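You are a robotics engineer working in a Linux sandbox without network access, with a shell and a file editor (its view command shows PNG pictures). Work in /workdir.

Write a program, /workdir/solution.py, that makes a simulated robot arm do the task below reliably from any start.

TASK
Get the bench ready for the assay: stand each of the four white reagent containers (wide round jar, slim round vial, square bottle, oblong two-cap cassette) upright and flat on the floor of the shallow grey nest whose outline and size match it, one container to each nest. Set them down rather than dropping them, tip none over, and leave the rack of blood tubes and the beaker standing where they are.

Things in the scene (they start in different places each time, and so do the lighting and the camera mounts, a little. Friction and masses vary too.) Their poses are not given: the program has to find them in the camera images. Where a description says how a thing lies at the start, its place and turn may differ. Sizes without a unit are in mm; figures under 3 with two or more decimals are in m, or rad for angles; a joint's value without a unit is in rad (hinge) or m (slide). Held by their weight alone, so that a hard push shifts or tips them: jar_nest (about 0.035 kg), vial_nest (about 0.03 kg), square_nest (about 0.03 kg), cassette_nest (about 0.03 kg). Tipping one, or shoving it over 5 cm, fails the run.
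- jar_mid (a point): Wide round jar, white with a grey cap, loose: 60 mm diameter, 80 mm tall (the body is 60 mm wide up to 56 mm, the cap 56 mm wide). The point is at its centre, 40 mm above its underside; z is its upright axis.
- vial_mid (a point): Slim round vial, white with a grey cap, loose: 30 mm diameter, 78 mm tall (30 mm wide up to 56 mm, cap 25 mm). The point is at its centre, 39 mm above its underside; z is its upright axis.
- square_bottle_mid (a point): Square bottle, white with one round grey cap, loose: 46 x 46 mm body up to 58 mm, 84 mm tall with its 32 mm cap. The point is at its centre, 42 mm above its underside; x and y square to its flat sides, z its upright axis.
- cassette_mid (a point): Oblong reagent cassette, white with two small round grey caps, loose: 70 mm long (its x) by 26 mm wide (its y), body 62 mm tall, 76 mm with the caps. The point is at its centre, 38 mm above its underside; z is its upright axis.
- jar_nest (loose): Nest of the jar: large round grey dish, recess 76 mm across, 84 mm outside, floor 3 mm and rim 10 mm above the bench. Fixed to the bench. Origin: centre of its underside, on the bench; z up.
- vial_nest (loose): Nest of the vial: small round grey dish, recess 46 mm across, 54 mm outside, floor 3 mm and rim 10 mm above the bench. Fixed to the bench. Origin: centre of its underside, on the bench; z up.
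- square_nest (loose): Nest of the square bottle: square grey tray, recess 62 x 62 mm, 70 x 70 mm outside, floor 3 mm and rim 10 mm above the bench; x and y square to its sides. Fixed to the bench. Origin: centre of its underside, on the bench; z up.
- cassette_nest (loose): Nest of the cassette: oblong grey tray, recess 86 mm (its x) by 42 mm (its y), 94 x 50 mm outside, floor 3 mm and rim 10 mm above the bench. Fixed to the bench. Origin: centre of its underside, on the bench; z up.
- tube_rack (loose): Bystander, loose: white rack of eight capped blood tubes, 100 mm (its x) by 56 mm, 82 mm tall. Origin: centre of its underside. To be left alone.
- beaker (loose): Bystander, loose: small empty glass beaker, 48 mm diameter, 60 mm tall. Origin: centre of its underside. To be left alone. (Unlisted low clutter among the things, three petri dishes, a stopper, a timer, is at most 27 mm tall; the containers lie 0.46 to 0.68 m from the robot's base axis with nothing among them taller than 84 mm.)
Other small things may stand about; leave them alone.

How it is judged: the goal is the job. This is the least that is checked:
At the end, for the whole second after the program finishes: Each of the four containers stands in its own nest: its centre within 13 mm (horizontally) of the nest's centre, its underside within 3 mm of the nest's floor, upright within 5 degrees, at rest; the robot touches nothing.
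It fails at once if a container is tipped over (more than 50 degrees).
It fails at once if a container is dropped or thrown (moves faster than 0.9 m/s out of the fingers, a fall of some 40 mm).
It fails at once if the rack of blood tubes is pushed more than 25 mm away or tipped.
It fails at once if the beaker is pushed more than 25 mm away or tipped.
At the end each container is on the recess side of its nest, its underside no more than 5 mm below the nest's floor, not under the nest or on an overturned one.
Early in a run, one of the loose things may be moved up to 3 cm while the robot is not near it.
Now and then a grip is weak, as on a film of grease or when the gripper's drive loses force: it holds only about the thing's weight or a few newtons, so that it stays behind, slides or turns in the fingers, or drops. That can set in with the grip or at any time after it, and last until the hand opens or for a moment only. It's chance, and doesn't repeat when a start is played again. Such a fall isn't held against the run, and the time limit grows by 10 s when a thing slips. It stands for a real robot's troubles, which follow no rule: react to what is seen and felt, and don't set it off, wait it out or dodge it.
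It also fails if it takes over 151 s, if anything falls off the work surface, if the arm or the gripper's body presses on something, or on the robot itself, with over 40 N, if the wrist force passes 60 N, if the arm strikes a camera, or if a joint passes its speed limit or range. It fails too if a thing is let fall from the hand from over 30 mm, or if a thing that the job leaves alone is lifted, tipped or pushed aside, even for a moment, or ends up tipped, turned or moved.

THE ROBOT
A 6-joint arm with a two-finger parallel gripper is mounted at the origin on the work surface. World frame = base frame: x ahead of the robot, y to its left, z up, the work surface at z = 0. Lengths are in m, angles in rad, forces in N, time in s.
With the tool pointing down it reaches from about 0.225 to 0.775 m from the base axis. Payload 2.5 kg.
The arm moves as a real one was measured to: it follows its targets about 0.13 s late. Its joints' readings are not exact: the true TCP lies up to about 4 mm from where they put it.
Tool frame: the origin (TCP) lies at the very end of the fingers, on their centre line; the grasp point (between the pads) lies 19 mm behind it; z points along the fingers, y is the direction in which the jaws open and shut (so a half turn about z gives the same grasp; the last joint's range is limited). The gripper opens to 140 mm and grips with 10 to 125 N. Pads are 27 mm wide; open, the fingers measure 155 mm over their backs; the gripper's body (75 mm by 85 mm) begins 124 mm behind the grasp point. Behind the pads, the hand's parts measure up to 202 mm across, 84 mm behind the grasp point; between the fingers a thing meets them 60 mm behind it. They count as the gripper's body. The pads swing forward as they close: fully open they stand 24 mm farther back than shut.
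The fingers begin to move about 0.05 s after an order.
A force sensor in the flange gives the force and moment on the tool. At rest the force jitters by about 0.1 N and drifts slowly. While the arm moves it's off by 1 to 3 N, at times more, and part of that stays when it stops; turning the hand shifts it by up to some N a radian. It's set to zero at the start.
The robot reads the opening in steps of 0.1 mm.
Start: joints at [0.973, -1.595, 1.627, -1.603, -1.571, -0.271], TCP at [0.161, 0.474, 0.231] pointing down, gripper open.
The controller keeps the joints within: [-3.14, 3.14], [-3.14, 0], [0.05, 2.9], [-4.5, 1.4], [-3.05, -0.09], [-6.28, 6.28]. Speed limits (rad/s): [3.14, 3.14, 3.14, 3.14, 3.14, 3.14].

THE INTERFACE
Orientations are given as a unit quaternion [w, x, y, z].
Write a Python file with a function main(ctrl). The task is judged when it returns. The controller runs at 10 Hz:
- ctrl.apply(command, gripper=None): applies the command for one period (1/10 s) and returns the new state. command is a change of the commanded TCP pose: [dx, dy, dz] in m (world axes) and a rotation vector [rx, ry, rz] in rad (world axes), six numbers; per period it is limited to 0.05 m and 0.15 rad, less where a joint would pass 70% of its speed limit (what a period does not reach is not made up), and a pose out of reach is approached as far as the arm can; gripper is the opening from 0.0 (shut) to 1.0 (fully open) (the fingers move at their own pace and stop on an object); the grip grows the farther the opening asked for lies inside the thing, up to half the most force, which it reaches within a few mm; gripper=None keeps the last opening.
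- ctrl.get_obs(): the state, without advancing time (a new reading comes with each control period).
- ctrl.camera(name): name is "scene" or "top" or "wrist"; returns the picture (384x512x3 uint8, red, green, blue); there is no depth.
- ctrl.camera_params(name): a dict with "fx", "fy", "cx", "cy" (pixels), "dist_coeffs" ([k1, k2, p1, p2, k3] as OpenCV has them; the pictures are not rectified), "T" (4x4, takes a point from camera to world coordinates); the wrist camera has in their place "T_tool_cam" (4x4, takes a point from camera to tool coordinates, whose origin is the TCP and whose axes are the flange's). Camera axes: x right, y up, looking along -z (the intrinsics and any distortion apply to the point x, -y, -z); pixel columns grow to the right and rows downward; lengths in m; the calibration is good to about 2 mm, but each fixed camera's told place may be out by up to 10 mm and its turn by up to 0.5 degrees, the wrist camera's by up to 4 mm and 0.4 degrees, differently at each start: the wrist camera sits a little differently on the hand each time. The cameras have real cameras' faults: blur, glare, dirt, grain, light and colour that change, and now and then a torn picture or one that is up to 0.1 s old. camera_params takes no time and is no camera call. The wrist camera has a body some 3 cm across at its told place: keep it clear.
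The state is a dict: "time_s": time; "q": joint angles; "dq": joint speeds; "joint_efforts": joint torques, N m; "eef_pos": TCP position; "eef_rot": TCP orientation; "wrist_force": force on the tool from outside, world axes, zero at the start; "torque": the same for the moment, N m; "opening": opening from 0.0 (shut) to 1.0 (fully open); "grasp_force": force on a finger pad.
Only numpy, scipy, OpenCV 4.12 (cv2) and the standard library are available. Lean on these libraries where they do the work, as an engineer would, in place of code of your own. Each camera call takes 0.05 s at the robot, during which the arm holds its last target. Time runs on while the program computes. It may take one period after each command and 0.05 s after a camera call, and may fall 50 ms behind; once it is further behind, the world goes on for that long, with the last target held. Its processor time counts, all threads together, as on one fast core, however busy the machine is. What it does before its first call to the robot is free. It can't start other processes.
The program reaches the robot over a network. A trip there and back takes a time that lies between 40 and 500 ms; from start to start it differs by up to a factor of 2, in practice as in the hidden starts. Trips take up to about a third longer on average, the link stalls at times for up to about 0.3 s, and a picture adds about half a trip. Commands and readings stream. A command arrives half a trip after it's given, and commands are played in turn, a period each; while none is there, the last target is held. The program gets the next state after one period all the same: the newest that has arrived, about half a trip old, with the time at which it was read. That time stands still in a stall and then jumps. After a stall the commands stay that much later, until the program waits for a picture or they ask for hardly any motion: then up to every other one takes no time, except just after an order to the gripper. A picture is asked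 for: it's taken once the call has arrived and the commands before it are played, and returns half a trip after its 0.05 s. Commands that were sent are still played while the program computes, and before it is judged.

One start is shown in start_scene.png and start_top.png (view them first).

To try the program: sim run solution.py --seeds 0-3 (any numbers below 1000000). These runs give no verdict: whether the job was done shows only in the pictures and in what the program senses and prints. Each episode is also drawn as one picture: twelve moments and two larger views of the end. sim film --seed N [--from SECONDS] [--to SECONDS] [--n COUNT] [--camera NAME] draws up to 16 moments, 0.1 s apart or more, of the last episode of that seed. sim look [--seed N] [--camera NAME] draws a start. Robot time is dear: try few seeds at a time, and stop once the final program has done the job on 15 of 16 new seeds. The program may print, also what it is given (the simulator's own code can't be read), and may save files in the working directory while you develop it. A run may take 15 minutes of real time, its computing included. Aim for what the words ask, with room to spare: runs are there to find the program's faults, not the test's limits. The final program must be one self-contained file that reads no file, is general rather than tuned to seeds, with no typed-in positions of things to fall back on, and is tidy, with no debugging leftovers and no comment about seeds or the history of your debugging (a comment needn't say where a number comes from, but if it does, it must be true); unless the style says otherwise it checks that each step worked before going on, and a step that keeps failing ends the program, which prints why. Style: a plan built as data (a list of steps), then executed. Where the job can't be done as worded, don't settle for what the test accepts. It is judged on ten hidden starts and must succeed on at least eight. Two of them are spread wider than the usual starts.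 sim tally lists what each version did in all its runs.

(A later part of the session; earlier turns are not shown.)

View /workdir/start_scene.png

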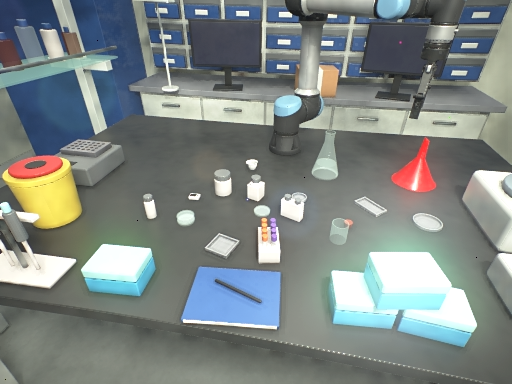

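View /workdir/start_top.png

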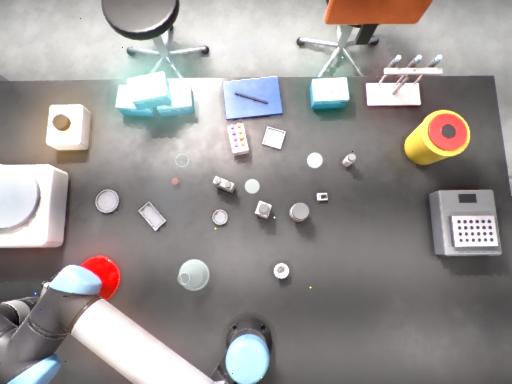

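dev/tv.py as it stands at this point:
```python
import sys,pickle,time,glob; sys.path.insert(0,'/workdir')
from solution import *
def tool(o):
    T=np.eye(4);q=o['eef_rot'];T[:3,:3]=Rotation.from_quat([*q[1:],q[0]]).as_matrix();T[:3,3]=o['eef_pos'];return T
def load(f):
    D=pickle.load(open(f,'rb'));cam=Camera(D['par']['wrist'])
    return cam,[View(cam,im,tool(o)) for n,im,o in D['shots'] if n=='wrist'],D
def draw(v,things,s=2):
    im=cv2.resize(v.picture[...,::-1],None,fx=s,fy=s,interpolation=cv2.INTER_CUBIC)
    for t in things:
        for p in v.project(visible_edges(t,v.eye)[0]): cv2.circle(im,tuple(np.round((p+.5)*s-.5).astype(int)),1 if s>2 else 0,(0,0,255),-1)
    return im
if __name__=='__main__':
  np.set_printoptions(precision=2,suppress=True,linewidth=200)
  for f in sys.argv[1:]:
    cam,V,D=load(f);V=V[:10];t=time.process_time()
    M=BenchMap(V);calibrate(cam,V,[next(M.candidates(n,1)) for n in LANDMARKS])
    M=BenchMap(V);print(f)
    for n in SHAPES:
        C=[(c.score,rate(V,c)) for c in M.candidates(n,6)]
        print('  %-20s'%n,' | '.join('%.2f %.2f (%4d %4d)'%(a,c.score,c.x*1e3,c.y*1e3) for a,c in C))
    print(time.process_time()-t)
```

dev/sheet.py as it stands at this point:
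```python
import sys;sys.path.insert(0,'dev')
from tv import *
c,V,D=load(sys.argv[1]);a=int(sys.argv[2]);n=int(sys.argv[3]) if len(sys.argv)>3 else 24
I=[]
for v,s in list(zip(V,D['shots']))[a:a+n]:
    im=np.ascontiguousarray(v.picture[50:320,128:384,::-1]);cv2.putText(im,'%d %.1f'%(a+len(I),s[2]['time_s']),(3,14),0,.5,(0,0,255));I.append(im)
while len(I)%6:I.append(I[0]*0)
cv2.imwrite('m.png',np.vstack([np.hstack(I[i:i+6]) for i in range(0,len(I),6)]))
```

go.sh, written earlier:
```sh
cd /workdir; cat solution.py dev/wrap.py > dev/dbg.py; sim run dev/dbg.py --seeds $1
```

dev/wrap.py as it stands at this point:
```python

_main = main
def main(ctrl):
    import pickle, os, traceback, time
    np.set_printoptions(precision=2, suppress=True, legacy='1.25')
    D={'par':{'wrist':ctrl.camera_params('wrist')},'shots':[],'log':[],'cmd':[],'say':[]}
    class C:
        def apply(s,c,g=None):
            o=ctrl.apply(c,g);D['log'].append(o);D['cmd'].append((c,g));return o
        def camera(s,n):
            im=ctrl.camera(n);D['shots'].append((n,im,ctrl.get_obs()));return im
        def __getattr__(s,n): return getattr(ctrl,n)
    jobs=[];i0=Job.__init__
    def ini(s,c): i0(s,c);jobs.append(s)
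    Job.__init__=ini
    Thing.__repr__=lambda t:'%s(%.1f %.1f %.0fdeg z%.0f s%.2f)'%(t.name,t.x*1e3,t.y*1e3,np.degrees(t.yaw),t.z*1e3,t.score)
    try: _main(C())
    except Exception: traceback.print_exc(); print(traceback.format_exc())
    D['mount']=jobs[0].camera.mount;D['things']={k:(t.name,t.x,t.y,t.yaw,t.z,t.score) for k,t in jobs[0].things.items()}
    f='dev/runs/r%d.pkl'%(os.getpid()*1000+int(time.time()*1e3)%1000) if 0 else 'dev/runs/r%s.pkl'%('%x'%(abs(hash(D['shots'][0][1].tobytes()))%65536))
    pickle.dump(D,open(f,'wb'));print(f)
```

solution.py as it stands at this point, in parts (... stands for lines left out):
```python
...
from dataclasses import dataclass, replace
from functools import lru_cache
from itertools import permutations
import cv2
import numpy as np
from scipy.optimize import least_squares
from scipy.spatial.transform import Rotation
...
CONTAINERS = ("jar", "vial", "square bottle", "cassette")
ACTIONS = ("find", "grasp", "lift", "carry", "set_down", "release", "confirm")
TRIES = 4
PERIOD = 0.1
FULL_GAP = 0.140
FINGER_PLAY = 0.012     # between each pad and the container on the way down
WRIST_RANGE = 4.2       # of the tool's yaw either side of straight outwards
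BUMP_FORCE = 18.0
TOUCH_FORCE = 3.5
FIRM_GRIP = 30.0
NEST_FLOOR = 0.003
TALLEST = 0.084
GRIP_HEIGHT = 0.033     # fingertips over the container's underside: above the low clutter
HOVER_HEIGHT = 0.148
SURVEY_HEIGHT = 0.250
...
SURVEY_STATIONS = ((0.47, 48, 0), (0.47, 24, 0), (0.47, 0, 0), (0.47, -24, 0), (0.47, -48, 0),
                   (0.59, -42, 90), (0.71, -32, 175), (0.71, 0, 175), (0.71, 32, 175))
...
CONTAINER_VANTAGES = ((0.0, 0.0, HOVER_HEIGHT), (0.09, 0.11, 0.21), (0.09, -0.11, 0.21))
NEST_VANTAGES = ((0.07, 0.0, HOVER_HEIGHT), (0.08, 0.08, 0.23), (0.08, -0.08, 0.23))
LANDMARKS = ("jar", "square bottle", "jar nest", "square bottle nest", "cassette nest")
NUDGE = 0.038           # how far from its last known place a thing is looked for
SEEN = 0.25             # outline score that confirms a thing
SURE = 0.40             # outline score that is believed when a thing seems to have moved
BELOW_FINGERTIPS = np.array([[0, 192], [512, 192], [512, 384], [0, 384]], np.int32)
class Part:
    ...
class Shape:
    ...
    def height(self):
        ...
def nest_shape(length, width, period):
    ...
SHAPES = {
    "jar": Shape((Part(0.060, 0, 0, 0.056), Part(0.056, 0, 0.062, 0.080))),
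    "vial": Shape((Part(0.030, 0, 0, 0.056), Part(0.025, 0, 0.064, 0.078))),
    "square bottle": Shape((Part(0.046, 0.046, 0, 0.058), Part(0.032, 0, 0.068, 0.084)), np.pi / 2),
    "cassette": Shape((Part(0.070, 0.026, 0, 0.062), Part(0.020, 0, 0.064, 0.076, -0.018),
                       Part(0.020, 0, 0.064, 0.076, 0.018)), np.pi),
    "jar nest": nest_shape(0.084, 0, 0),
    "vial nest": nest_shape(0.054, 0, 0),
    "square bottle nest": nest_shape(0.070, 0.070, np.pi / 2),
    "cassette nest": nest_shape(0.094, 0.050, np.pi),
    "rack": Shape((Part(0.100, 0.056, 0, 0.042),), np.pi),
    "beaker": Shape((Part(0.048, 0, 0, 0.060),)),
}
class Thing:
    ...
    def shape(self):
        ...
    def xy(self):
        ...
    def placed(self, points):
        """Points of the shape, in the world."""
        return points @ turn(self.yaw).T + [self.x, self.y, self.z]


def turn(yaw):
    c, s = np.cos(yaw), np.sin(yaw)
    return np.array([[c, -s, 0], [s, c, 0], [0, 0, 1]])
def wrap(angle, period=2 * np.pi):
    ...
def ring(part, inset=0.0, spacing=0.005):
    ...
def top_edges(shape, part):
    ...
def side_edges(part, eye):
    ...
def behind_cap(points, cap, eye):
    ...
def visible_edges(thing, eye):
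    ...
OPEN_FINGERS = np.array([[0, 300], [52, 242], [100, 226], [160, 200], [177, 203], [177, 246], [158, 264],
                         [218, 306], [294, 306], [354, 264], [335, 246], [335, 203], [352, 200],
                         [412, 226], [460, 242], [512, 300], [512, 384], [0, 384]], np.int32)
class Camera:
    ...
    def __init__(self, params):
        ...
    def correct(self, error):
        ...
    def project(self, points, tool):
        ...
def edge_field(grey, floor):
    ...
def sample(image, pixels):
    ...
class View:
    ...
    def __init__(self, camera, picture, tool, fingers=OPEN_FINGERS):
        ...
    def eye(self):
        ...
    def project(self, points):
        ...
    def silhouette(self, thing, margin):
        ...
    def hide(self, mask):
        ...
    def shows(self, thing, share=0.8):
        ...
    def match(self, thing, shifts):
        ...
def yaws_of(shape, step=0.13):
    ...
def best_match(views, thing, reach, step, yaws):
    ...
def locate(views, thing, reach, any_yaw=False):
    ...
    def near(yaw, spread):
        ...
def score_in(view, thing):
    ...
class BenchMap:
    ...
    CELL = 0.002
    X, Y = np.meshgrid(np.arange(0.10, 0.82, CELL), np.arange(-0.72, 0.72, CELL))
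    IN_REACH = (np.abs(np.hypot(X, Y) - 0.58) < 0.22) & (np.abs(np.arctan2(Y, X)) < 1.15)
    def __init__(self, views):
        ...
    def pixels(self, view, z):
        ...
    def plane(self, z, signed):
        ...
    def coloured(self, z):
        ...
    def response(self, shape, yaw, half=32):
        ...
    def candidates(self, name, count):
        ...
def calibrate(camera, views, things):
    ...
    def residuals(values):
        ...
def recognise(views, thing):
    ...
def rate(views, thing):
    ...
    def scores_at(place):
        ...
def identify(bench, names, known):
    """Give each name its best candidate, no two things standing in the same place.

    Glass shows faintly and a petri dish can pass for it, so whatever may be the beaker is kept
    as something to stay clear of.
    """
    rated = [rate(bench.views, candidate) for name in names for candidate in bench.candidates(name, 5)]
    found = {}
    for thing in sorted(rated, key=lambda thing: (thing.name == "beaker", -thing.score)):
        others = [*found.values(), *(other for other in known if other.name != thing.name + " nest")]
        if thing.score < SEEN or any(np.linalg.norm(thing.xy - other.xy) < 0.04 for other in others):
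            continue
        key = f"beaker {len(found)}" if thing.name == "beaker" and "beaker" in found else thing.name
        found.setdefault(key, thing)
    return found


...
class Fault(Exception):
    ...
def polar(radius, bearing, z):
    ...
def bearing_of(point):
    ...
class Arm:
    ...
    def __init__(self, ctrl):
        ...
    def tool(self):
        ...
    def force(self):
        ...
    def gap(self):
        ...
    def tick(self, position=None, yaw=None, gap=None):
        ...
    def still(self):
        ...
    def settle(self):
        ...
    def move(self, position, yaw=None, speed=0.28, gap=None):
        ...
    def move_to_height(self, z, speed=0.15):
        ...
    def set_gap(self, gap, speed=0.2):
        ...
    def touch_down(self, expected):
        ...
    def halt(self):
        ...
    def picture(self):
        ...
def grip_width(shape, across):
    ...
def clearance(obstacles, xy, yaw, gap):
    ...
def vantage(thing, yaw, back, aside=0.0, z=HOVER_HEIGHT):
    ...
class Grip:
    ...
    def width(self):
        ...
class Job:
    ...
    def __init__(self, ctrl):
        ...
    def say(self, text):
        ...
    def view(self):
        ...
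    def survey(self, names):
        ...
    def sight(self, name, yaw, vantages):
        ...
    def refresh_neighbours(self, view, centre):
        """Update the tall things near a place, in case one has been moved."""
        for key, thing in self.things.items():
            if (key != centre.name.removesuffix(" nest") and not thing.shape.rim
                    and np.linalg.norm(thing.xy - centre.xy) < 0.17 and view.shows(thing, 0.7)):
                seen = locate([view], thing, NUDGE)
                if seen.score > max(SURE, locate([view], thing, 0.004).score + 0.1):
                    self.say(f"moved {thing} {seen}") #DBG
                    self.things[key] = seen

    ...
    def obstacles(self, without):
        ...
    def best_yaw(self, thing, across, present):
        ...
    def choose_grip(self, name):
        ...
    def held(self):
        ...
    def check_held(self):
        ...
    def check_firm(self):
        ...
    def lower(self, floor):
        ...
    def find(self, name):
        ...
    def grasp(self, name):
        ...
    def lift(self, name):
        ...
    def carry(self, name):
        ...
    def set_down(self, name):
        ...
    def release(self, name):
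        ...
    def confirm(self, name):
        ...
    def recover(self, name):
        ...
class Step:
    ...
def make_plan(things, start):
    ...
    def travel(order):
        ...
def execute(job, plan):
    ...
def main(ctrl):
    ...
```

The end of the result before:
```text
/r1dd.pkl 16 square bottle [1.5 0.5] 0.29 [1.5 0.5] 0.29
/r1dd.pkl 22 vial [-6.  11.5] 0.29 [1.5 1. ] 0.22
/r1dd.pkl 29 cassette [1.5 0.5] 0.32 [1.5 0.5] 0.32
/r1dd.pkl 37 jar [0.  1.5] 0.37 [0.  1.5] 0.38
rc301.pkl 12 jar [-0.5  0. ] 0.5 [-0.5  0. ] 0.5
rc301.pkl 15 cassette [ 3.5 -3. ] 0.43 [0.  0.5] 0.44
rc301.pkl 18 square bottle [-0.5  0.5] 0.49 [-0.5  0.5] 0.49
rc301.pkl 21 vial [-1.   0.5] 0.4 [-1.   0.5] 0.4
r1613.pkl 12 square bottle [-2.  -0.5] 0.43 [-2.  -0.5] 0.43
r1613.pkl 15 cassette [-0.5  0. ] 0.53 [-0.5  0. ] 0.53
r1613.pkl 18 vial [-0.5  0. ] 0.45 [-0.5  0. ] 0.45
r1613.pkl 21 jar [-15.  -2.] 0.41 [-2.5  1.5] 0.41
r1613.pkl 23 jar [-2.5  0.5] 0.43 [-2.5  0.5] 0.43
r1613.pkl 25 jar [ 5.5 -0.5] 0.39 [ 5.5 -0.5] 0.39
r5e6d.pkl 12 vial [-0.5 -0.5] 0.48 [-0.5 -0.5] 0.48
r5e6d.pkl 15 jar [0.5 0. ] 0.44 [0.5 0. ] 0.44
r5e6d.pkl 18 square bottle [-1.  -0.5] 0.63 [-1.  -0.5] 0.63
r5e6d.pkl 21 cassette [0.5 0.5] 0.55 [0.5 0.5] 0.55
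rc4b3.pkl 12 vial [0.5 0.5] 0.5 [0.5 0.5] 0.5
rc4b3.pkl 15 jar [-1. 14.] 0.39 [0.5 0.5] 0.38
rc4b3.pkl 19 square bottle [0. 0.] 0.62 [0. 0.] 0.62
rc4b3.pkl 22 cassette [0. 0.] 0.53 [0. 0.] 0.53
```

```bash
cd /workdir; python3 - <<'E'
s=open('solution.py').read()
s=s.replace('''        return points @ turn(self.yaw).T + [self.x, self.y, self.z]
''','''        return points @ turn(self.yaw).T + [self.x, self.y, self.z]

    def overlaps(self, other):
        footprints = (np.float32(thing.placed(ring(thing.shape.parts[0])[0])[:, :2] * 1e3) for thing in (self, other))
        return cv2.intersectConvexConvex(*map(cv2.convexHull, footprints))[0] > 0
''')
s=s.replace("any(np.linalg.norm(thing.xy - other.xy) < 0.04 for other in others)","any(map(thing.overlaps, others))")
s=s.replace("if seen.score > max(SURE, locate([view], thing, 0.004).score + 0.1):","""others = (other for other in self.things.values() if other is not thing)
                if (seen.score > max(SURE, locate([view], thing, 0.004).score + 0.15)
                        and not any(map(seen.overlaps, others))):""")
open('solution.py','w').write(s)
w=open('dev/wrap.py').read()
w=w.replace("o=ctrl.apply(c,g);","o=ctrl.apply(c,g);ev(o);").replace("    class C:","""    last=[0,0]
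    def ev(o):
        g=jobs[0].grip
        if g and (abs(o['grasp_force']-last[0])>8 or abs(o['opening']*140-last[1])>.35) and last[1]: print('   SLIP? t%.1f z%.0f gap %.1f gf %.1f'%(o['time_s'],o['eef_pos'][2]*1e3,o['opening']*140,o['grasp_force']))
        last[:]=o['grasp_force'],o['opening']*140
    class C:""")
open('dev/wrap.py','w').write(w)
E
sh dev/go.sh 20-25 > /tmp/out; grep -v "z0 s0\.[5-9].)$" /tmp/out | grep -v "s0\.[4-9].) \[" | grep -v picture
```

```text
seed 20: ran (101.46 s, 8.87 s of it while the program computed)
  peaks (forces smoothed over 0.04 s; joint_speed as a share of its limit): {'wrist_N': 16.92, 'joint_speed': 0.39}
  printed:
      16.9 s  beaker(586.5 -240.5 0deg z0 s0.47)
      30.8 s  room 0.131 gap 0.0238 force 61.4
      39.4 s  touch 36.7 gap 23.8 gf 62
      42.1 s  the cassette stands in its nest, 0.2 mm from the middle
      47.2 s  room 0.095 gap 0.0564 force 62.1
      54.6 s  touch 37.0 gap 56.3 gf 63
      56.8 s  the jar stands in its nest, 1.0 mm from the middle
      63.8 s  room 0.171 gap 0.0294 force 4.6
      63.9 s  grasp vial: the grip is weak
       SLIP? t64.0 z33 gap 26.6 gf 61.9
      64.6 s  touch 33.3 gap 26.6 gf 63
      71.1 s  room 0.171 gap 0.0266 force 61.3
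      79.7 s  touch 36.2 gap 26.6 gf 63
      82.4 s  the vial stands in its nest, 0.5 mm from the middle
      88.1 s  room 0.199 gap 0.0437 force 61.9
      97.6 s  touch 36.7 gap 43.7 gf 63
     100.1 s  the square bottle stands in its nest, 1.0 mm from the middle
     100.1 s  all four containers stand in their nests
    dev/runs/r56c4.pkl
seed 21: ran (94.5 s, 9.15 s of it while the program computed)
  peaks (forces smoothed over 0.04 s; joint_speed as a share of its limit): {'wrist_N': 16.47, 'joint_speed': 0.39}
  printed:
      17.4 s  beaker(469.0 2.0 0deg z0 s0.34)
      27.6 s  vial(538.0 374.0 0deg z0 s0.39) [ 1.  -0.5]
      31.0 s  room 0.037 gap 0.0266 force 61.2
      40.6 s  touch 36.1 gap 26.6 gf 62
      43.3 s  vial(418.4 -369.5 0deg z3 s0.36) [2.5 1.5]
      43.3 s  the vial stands in its nest, 3.1 mm from the middle
      48.0 s  room 0.093 gap 0.0565 force 62.9
      56.4 s  touch 36.5 gap 56.5 gf 64
      58.9 s  the jar stands in its nest, 0.8 mm from the middle
      64.1 s  room 0.047 gap 0.0238 force 61.6
      72.5 s  touch 36.3 gap 23.8 gf 62
      75.3 s  the cassette stands in its nest, 0.4 mm from the middle
      80.5 s  room 0.045 gap 0.0437 force 62.4
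      90.2 s  touch 36.7 gap 43.7 gf 63
      93.1 s  the square bottle stands in its nest, 2.0 mm from the middle
      93.1 s  all four containers stand in their nests
    dev/runs/r8aa1.pkl
seed 22: ran (97.62 s, 9.03 s of it while the program computed)
  peaks (forces smoothed over 0.04 s; joint_speed as a share of its limit): {'wrist_N': 19.47, 'joint_speed': 0.4}
  printed:
      18.3 s  beaker(627.5 -361.5 0deg z0 s0.41)
      33.5 s  room 0.071 gap 0.0437 force 62.7
      42.9 s  touch 36.1 gap 43.7 gf 63
      45.8 s  the square bottle stands in its nest, 0.8 mm from the middle
      50.9 s  room 0.099 gap 0.0564 force 61.4
      58.8 s  touch 36.8 gap 56.3 gf 64
      61.4 s  the jar stands in its nest, 1.6 mm from the middle
      67.3 s  room 0.028 gap 0.0678 force 64.3
      76.3 s  touch 36.4 gap 67.8 gf 65
      79.1 s  the cassette stands in its nest, 0.8 mm from the middle
      84.1 s  room 0.057 gap 0.0266 force 61.0
      93.5 s  touch 36.5 gap 26.6 gf 62
      96.3 s  the vial stands in its nest, 1.2 mm from the middle
      96.3 s  all four containers stand in their nests
    dev/runs/r3293.pkl
seed 23: ran (95.3 s, 9.22 s of it while the program computed)
  peaks (forces smoothed over 0.04 s; joint_speed as a share of its limit): {'wrist_N': 19.88, 'joint_speed': 0.42}
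  printed:
      31.1 s  room 0.029 gap 0.0565 force 63.3
      38.8 s  touch 36.2 gap 56.5 gf 65
      41.5 s  jar(457.6 234.1 0deg z3 s0.36) [ 0. -1.]
      41.5 s  the jar stands in its nest, 1.0 mm from the middle
      43.2 s  cassette(512.0 121.5 39deg z0 s0.37) [ 1. -1.]
      46.8 s  room 0.050 gap 0.0238 force 61.5
      57.1 s  touch 36.5 gap 23.8 gf 62
      59.9 s  the cassette stands in its nest, 0.8 mm from the middle
      64.9 s  room 0.052 gap 0.0437 force 62.6
      72.8 s  touch 36.6 gap 43.7 gf 63
      75.5 s  the square bottle stands in its nest, 0.7 mm from the middle
      77.0 s  vial(383.0 -357.5 0deg z0 s0.36) [-0.5 -1. ]
      80.4 s  room 0.128 gap 0.0266 force 61.1
      89.8 s  touch 36.5 gap 26.6 gf 62
      92.5 s  None 
      93.9 s  vial(571.9 279.6 0deg z3 s0.27) [ 0.5 -0.5]
      93.9 s  the vial stands in its nest, 1.0 mm from the middle
      93.9 s  all four containers stand in their nests
    dev/runs/rb35d.pkl
seed 24: ran (155.48 s, 10.62 s of it while the program computed)
  peaks (forces smoothed over 0.04 s; joint_speed as a share of its limit): {'wrist_N': 13.78, 'joint_speed': 0.44}
  printed:
      17.3 s  cassette(644.0 -96.5 91deg z0 s0.49)
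      17.3 s  jar(558.0 -302.5 0deg z0 s0.27)
      17.3 s  beaker(502.0 -255.5 0deg z0 s0.26)
      28.7 s  square bottle(473.0 347.0 49deg z0 s0.28) [ 0.5 -1. ]
      32.3 s  room 0.032 gap 0.0437 force 62.4
       SLIP? t33.0 z86 gap 45.1 gf 24.0
      33.0 s  lift square bottle: the grip is weak
      37.4 s  touch 33.1 gap 45.1 gf 22
      40.1 s  square bottle(472.7 346.6 49deg z0 s0.29) [-0.5 -0.5]
      43.5 s  room 0.032 gap 0.0437 force 62.5
      52.5 s  touch 36.4 gap 43.7 gf 63
      55.6 s  the square bottle stands in its nest, 1.1 mm from the middle
      58.6 s  cassette(643.0 -97.5 90deg z0 s0.37) [-1. -1.]
      62.2 s  room 0.042 gap 0.0252 force 23.0
      62.4 s  grasp cassette: the grip is weak
      64.0 s  touch 28.3 gap 25.3 gf 23
      66.7 s  cassette(642.7 -97.6 90deg z0 s0.35) [-0.5  0. ]
      70.4 s  room 0.042 gap 0.0238 force 61.8
      79.9 s  touch 36.4 gap 23.8 gf 63
      82.5 s  cassette(592.8 220.5 17deg z3 s0.34) [-1.  1.]
      82.5 s  the cassette stands in its nest, 1.2 mm from the middle
      88.2 s  room 0.034 gap 0.0296 force 1.7
      88.3 s  grasp vial: the grip is weak
      89.8 s  touch 28.5 gap 29.6 gf 2
      92.4 s  vial(630.5 96.0 0deg z0 s0.38) [-1.   0.5]
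      95.8 s  room 0.034 gap 0.0266 force 61.3
     105.1 s  touch 36.6 gap 26.6 gf 62
     108.0 s  None 
     109.3 s  vial(506.1 -502.2 0deg z3 s0.27) [0. 1.]
     109.3 s  the vial stands in its nest, 0.8 mm from the middle
     111.2 s  None 
     112.5 s  None 
     114.2 s  None 
     114.2 s  find jar: the jar is not where it was expected
     140.4 s  room 0.200 gap 0.0565 force 61.8
     150.2 s  touch 36.9 gap 56.5 gf 64
     152.6 s  None 
     154.1 s  the jar stands in its nest, 4.9 mm from the middle
     154.1 s  all four containers stand in their nests
    dev/runs/r30e0.pkl
seed 25: ran (99.42 s, 9.57 s of it while the program computed)
  peaks (forces smoothed over 0.04 s; joint_speed as a share of its limit): {'wrist_N': 19.09, 'joint_speed': 0.43}
  printed:
      32.2 s  room 0.160 gap 0.0568 force 62.8
      37.6 s  moved beaker(555.0 -256.5 0deg z0 s0.60) beaker(546.0 -291.5 0deg z0 s0.48)
      43.6 s  touch 36.9 gap 56.8 gf 64
      46.2 s  the jar stands in its nest, 1.3 mm from the middle
      51.7 s  room 0.027 gap 0.0266 force 61.3
      59.9 s  touch 36.1 gap 26.6 gf 62
      62.8 s  the vial stands in its nest, 1.4 mm from the middle
      68.3 s  room 0.010 gap 0.0437 force 62.1
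      78.0 s  touch 36.6 gap 43.7 gf 63
      80.7 s  the square bottle stands in its nest, 1.0 mm from the middle
      86.5 s  room 0.022 gap 0.0238 force 61.9
      95.3 s  touch 36.4 gap 23.8 gf 63
      98.0 s  the cassette stands in its nest, 0.8 mm from the middle
      98.0 s  all four containers stand in their nests
    dev/runs/r85f.pkl
6 run
```

```bash
cd /workdir; sed -n '/seed 24: ran/,/r30e0/p' /tmp/out | grep -E " 17.3| 1[1-5][0-9]\.[0-9] s"; python3 dev/tv.py dev/runs/r30e0.pkl; python3 -c "
import sys;sys.path.insert(0,'dev')
from tv import *
c,V,D=load('dev/runs/r30e0.pkl');cv2.imwrite('m2.png',np.vstack([np.hstack([v.picture[:260,:,::-1] for v in V[i:i+3]]) for i in (1,4,7)]))";python3 dev/sheet.py dev/runs/r30e0.pkl 10 42
```

View /workdir/m2.png

View /workdir/m.png

```text
      17.3 s  jar nest(407.0 -357.0 0deg z0 s0.60)
      17.3 s  vial nest(507.5 -502.5 0deg z0 s0.59)
      17.3 s  vial(633.0 96.5 0deg z0 s0.58)
      17.3 s  rack(639.5 7.0 176deg z0 s0.58)
      17.3 s  square bottle nest(548.0 -164.0 19deg z0 s0.56)
      17.3 s  cassette nest(593.0 219.5 17deg z0 s0.54)
      17.3 s  square bottle(472.5 348.0 50deg z0 s0.50)
      17.3 s  cassette(644.0 -96.5 91deg z0 s0.49)
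      17.3 s  jar(558.0 -302.5 0deg z0 s0.27)
      17.3 s  beaker(579.5 315.0 0deg z0 s0.54)
      17.3 s  beaker(502.0 -255.5 0deg z0 s0.26)
     111.2 s  None 
     112.5 s  None 
     114.2 s  None 
     114.2 s  find jar: the jar is not where it was expected
     134.5 s  jar(327.5 357.5 0deg z0 s0.52)
     136.9 s  jar(323.5 359.0 0deg z0 s0.45) [-4.   1.5]
     140.4 s  room 0.200 gap 0.0565 force 61.8
     145.6 s  jar nest(406.5 -358.0 0deg z0 s0.69) [-0.5 -1. ]
     150.2 s  touch 36.9 gap 56.5 gf 64
     152.6 s  None 
     154.1 s  jar(411.1 -359.7 0deg z3 s0.47) [ 4.5 -1.5]
     154.1 s  the jar stands in its nest, 4.9 mm from the middle
     154.1 s  all four containers stand in their nests
dev/runs/r30e0.pkl
  jar                  0.17 0.35 ( 553 -300) | 0.16 0.34 ( 418 -354) | 0.16 0.14 ( 503 -497) | 0.15 0.23 ( 308  362) | 0.12 0.21 ( 469  356) | 0.11 0.23 ( 611    7)
  vial                 0.26 0.53 ( 633   96) | 0.14 0.25 ( 641 -113) | 0.14 0.24 ( 642  -76) | 0.13 0.21 ( 473  335) | 0.12 0.21 ( 454  314) | 0.11 0.28 ( 498 -263)
  square bottle        0.23 0.50 ( 472  347) | 0.13 0.22 ( 571  215) | 0.12 0.14 ( 464  305) | 0.12 0.17 ( 553 -303) | 0.12 0.20 ( 506 -475) | 0.12 0.08 ( 373 -672)
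  cassette             0.25 0.48 ( 643  -96) | 0.15 0.21 ( 643 -132) | 0.13 0.17 ( 450  318) | 0.13 0.21 ( 360  621) | 0.13 0.14 ( 358 -621) | 0.12 0.19 ( 579  228)
  jar nest             0.53 0.59 ( 407 -356) | 0.11 -0.02 ( 582  233) | 0.11 -0.01 ( 558 -177) | 0.09 -0.06 ( 623 -160) | 0.08 0.01 ( 499 -249) | 0.08 -0.12 ( 241  505)
  vial nest            0.54 0.59 ( 507 -502) | 0.27 0.30 ( 556 -300) | 0.22 0.19 ( 440   26) | 0.15 0.05 ( 606  223) | 0.14 0.16 ( 607  304) | 0.14 0.10 ( 404 -350)
  square bottle nest   0.48 0.56 ( 547 -163) | 0.22 0.17 ( 608  213) | 0.13 0.13 ( 555 -187) | 0.13 0.06 ( 569  222) | 0.13 0.07 ( 579  274) | 0.13 0.09 ( 572 -155)
  cassette nest        0.46 0.49 ( 593  219) | 0.23 0.19 ( 561 -171) | 0.18 0.14 ( 564  210) | 0.18 0.14 ( 625  229) | 0.16 0.11 ( 582  264) | 0.16 0.09 ( 608  175)
  rack                 0.22 0.28 ( 592  216) | 0.21 0.50 ( 640    6) | 0.14 0.35 ( 565 -174) | 0.14 0.22 ( 663  -75) | 0.14 0.00 ( 320 -677) | 0.13 0.32 ( 444 -649)
  beaker               0.24 0.29 ( 508 -499) | 0.22 0.51 ( 562 -276) | 0.21 0.42 ( 579  315) | 0.18 0.30 ( 479  342) | 0.14 0.26 ( 502 -255) | 0.14 0.27 ( 420 -347)
9.642336447000002
```

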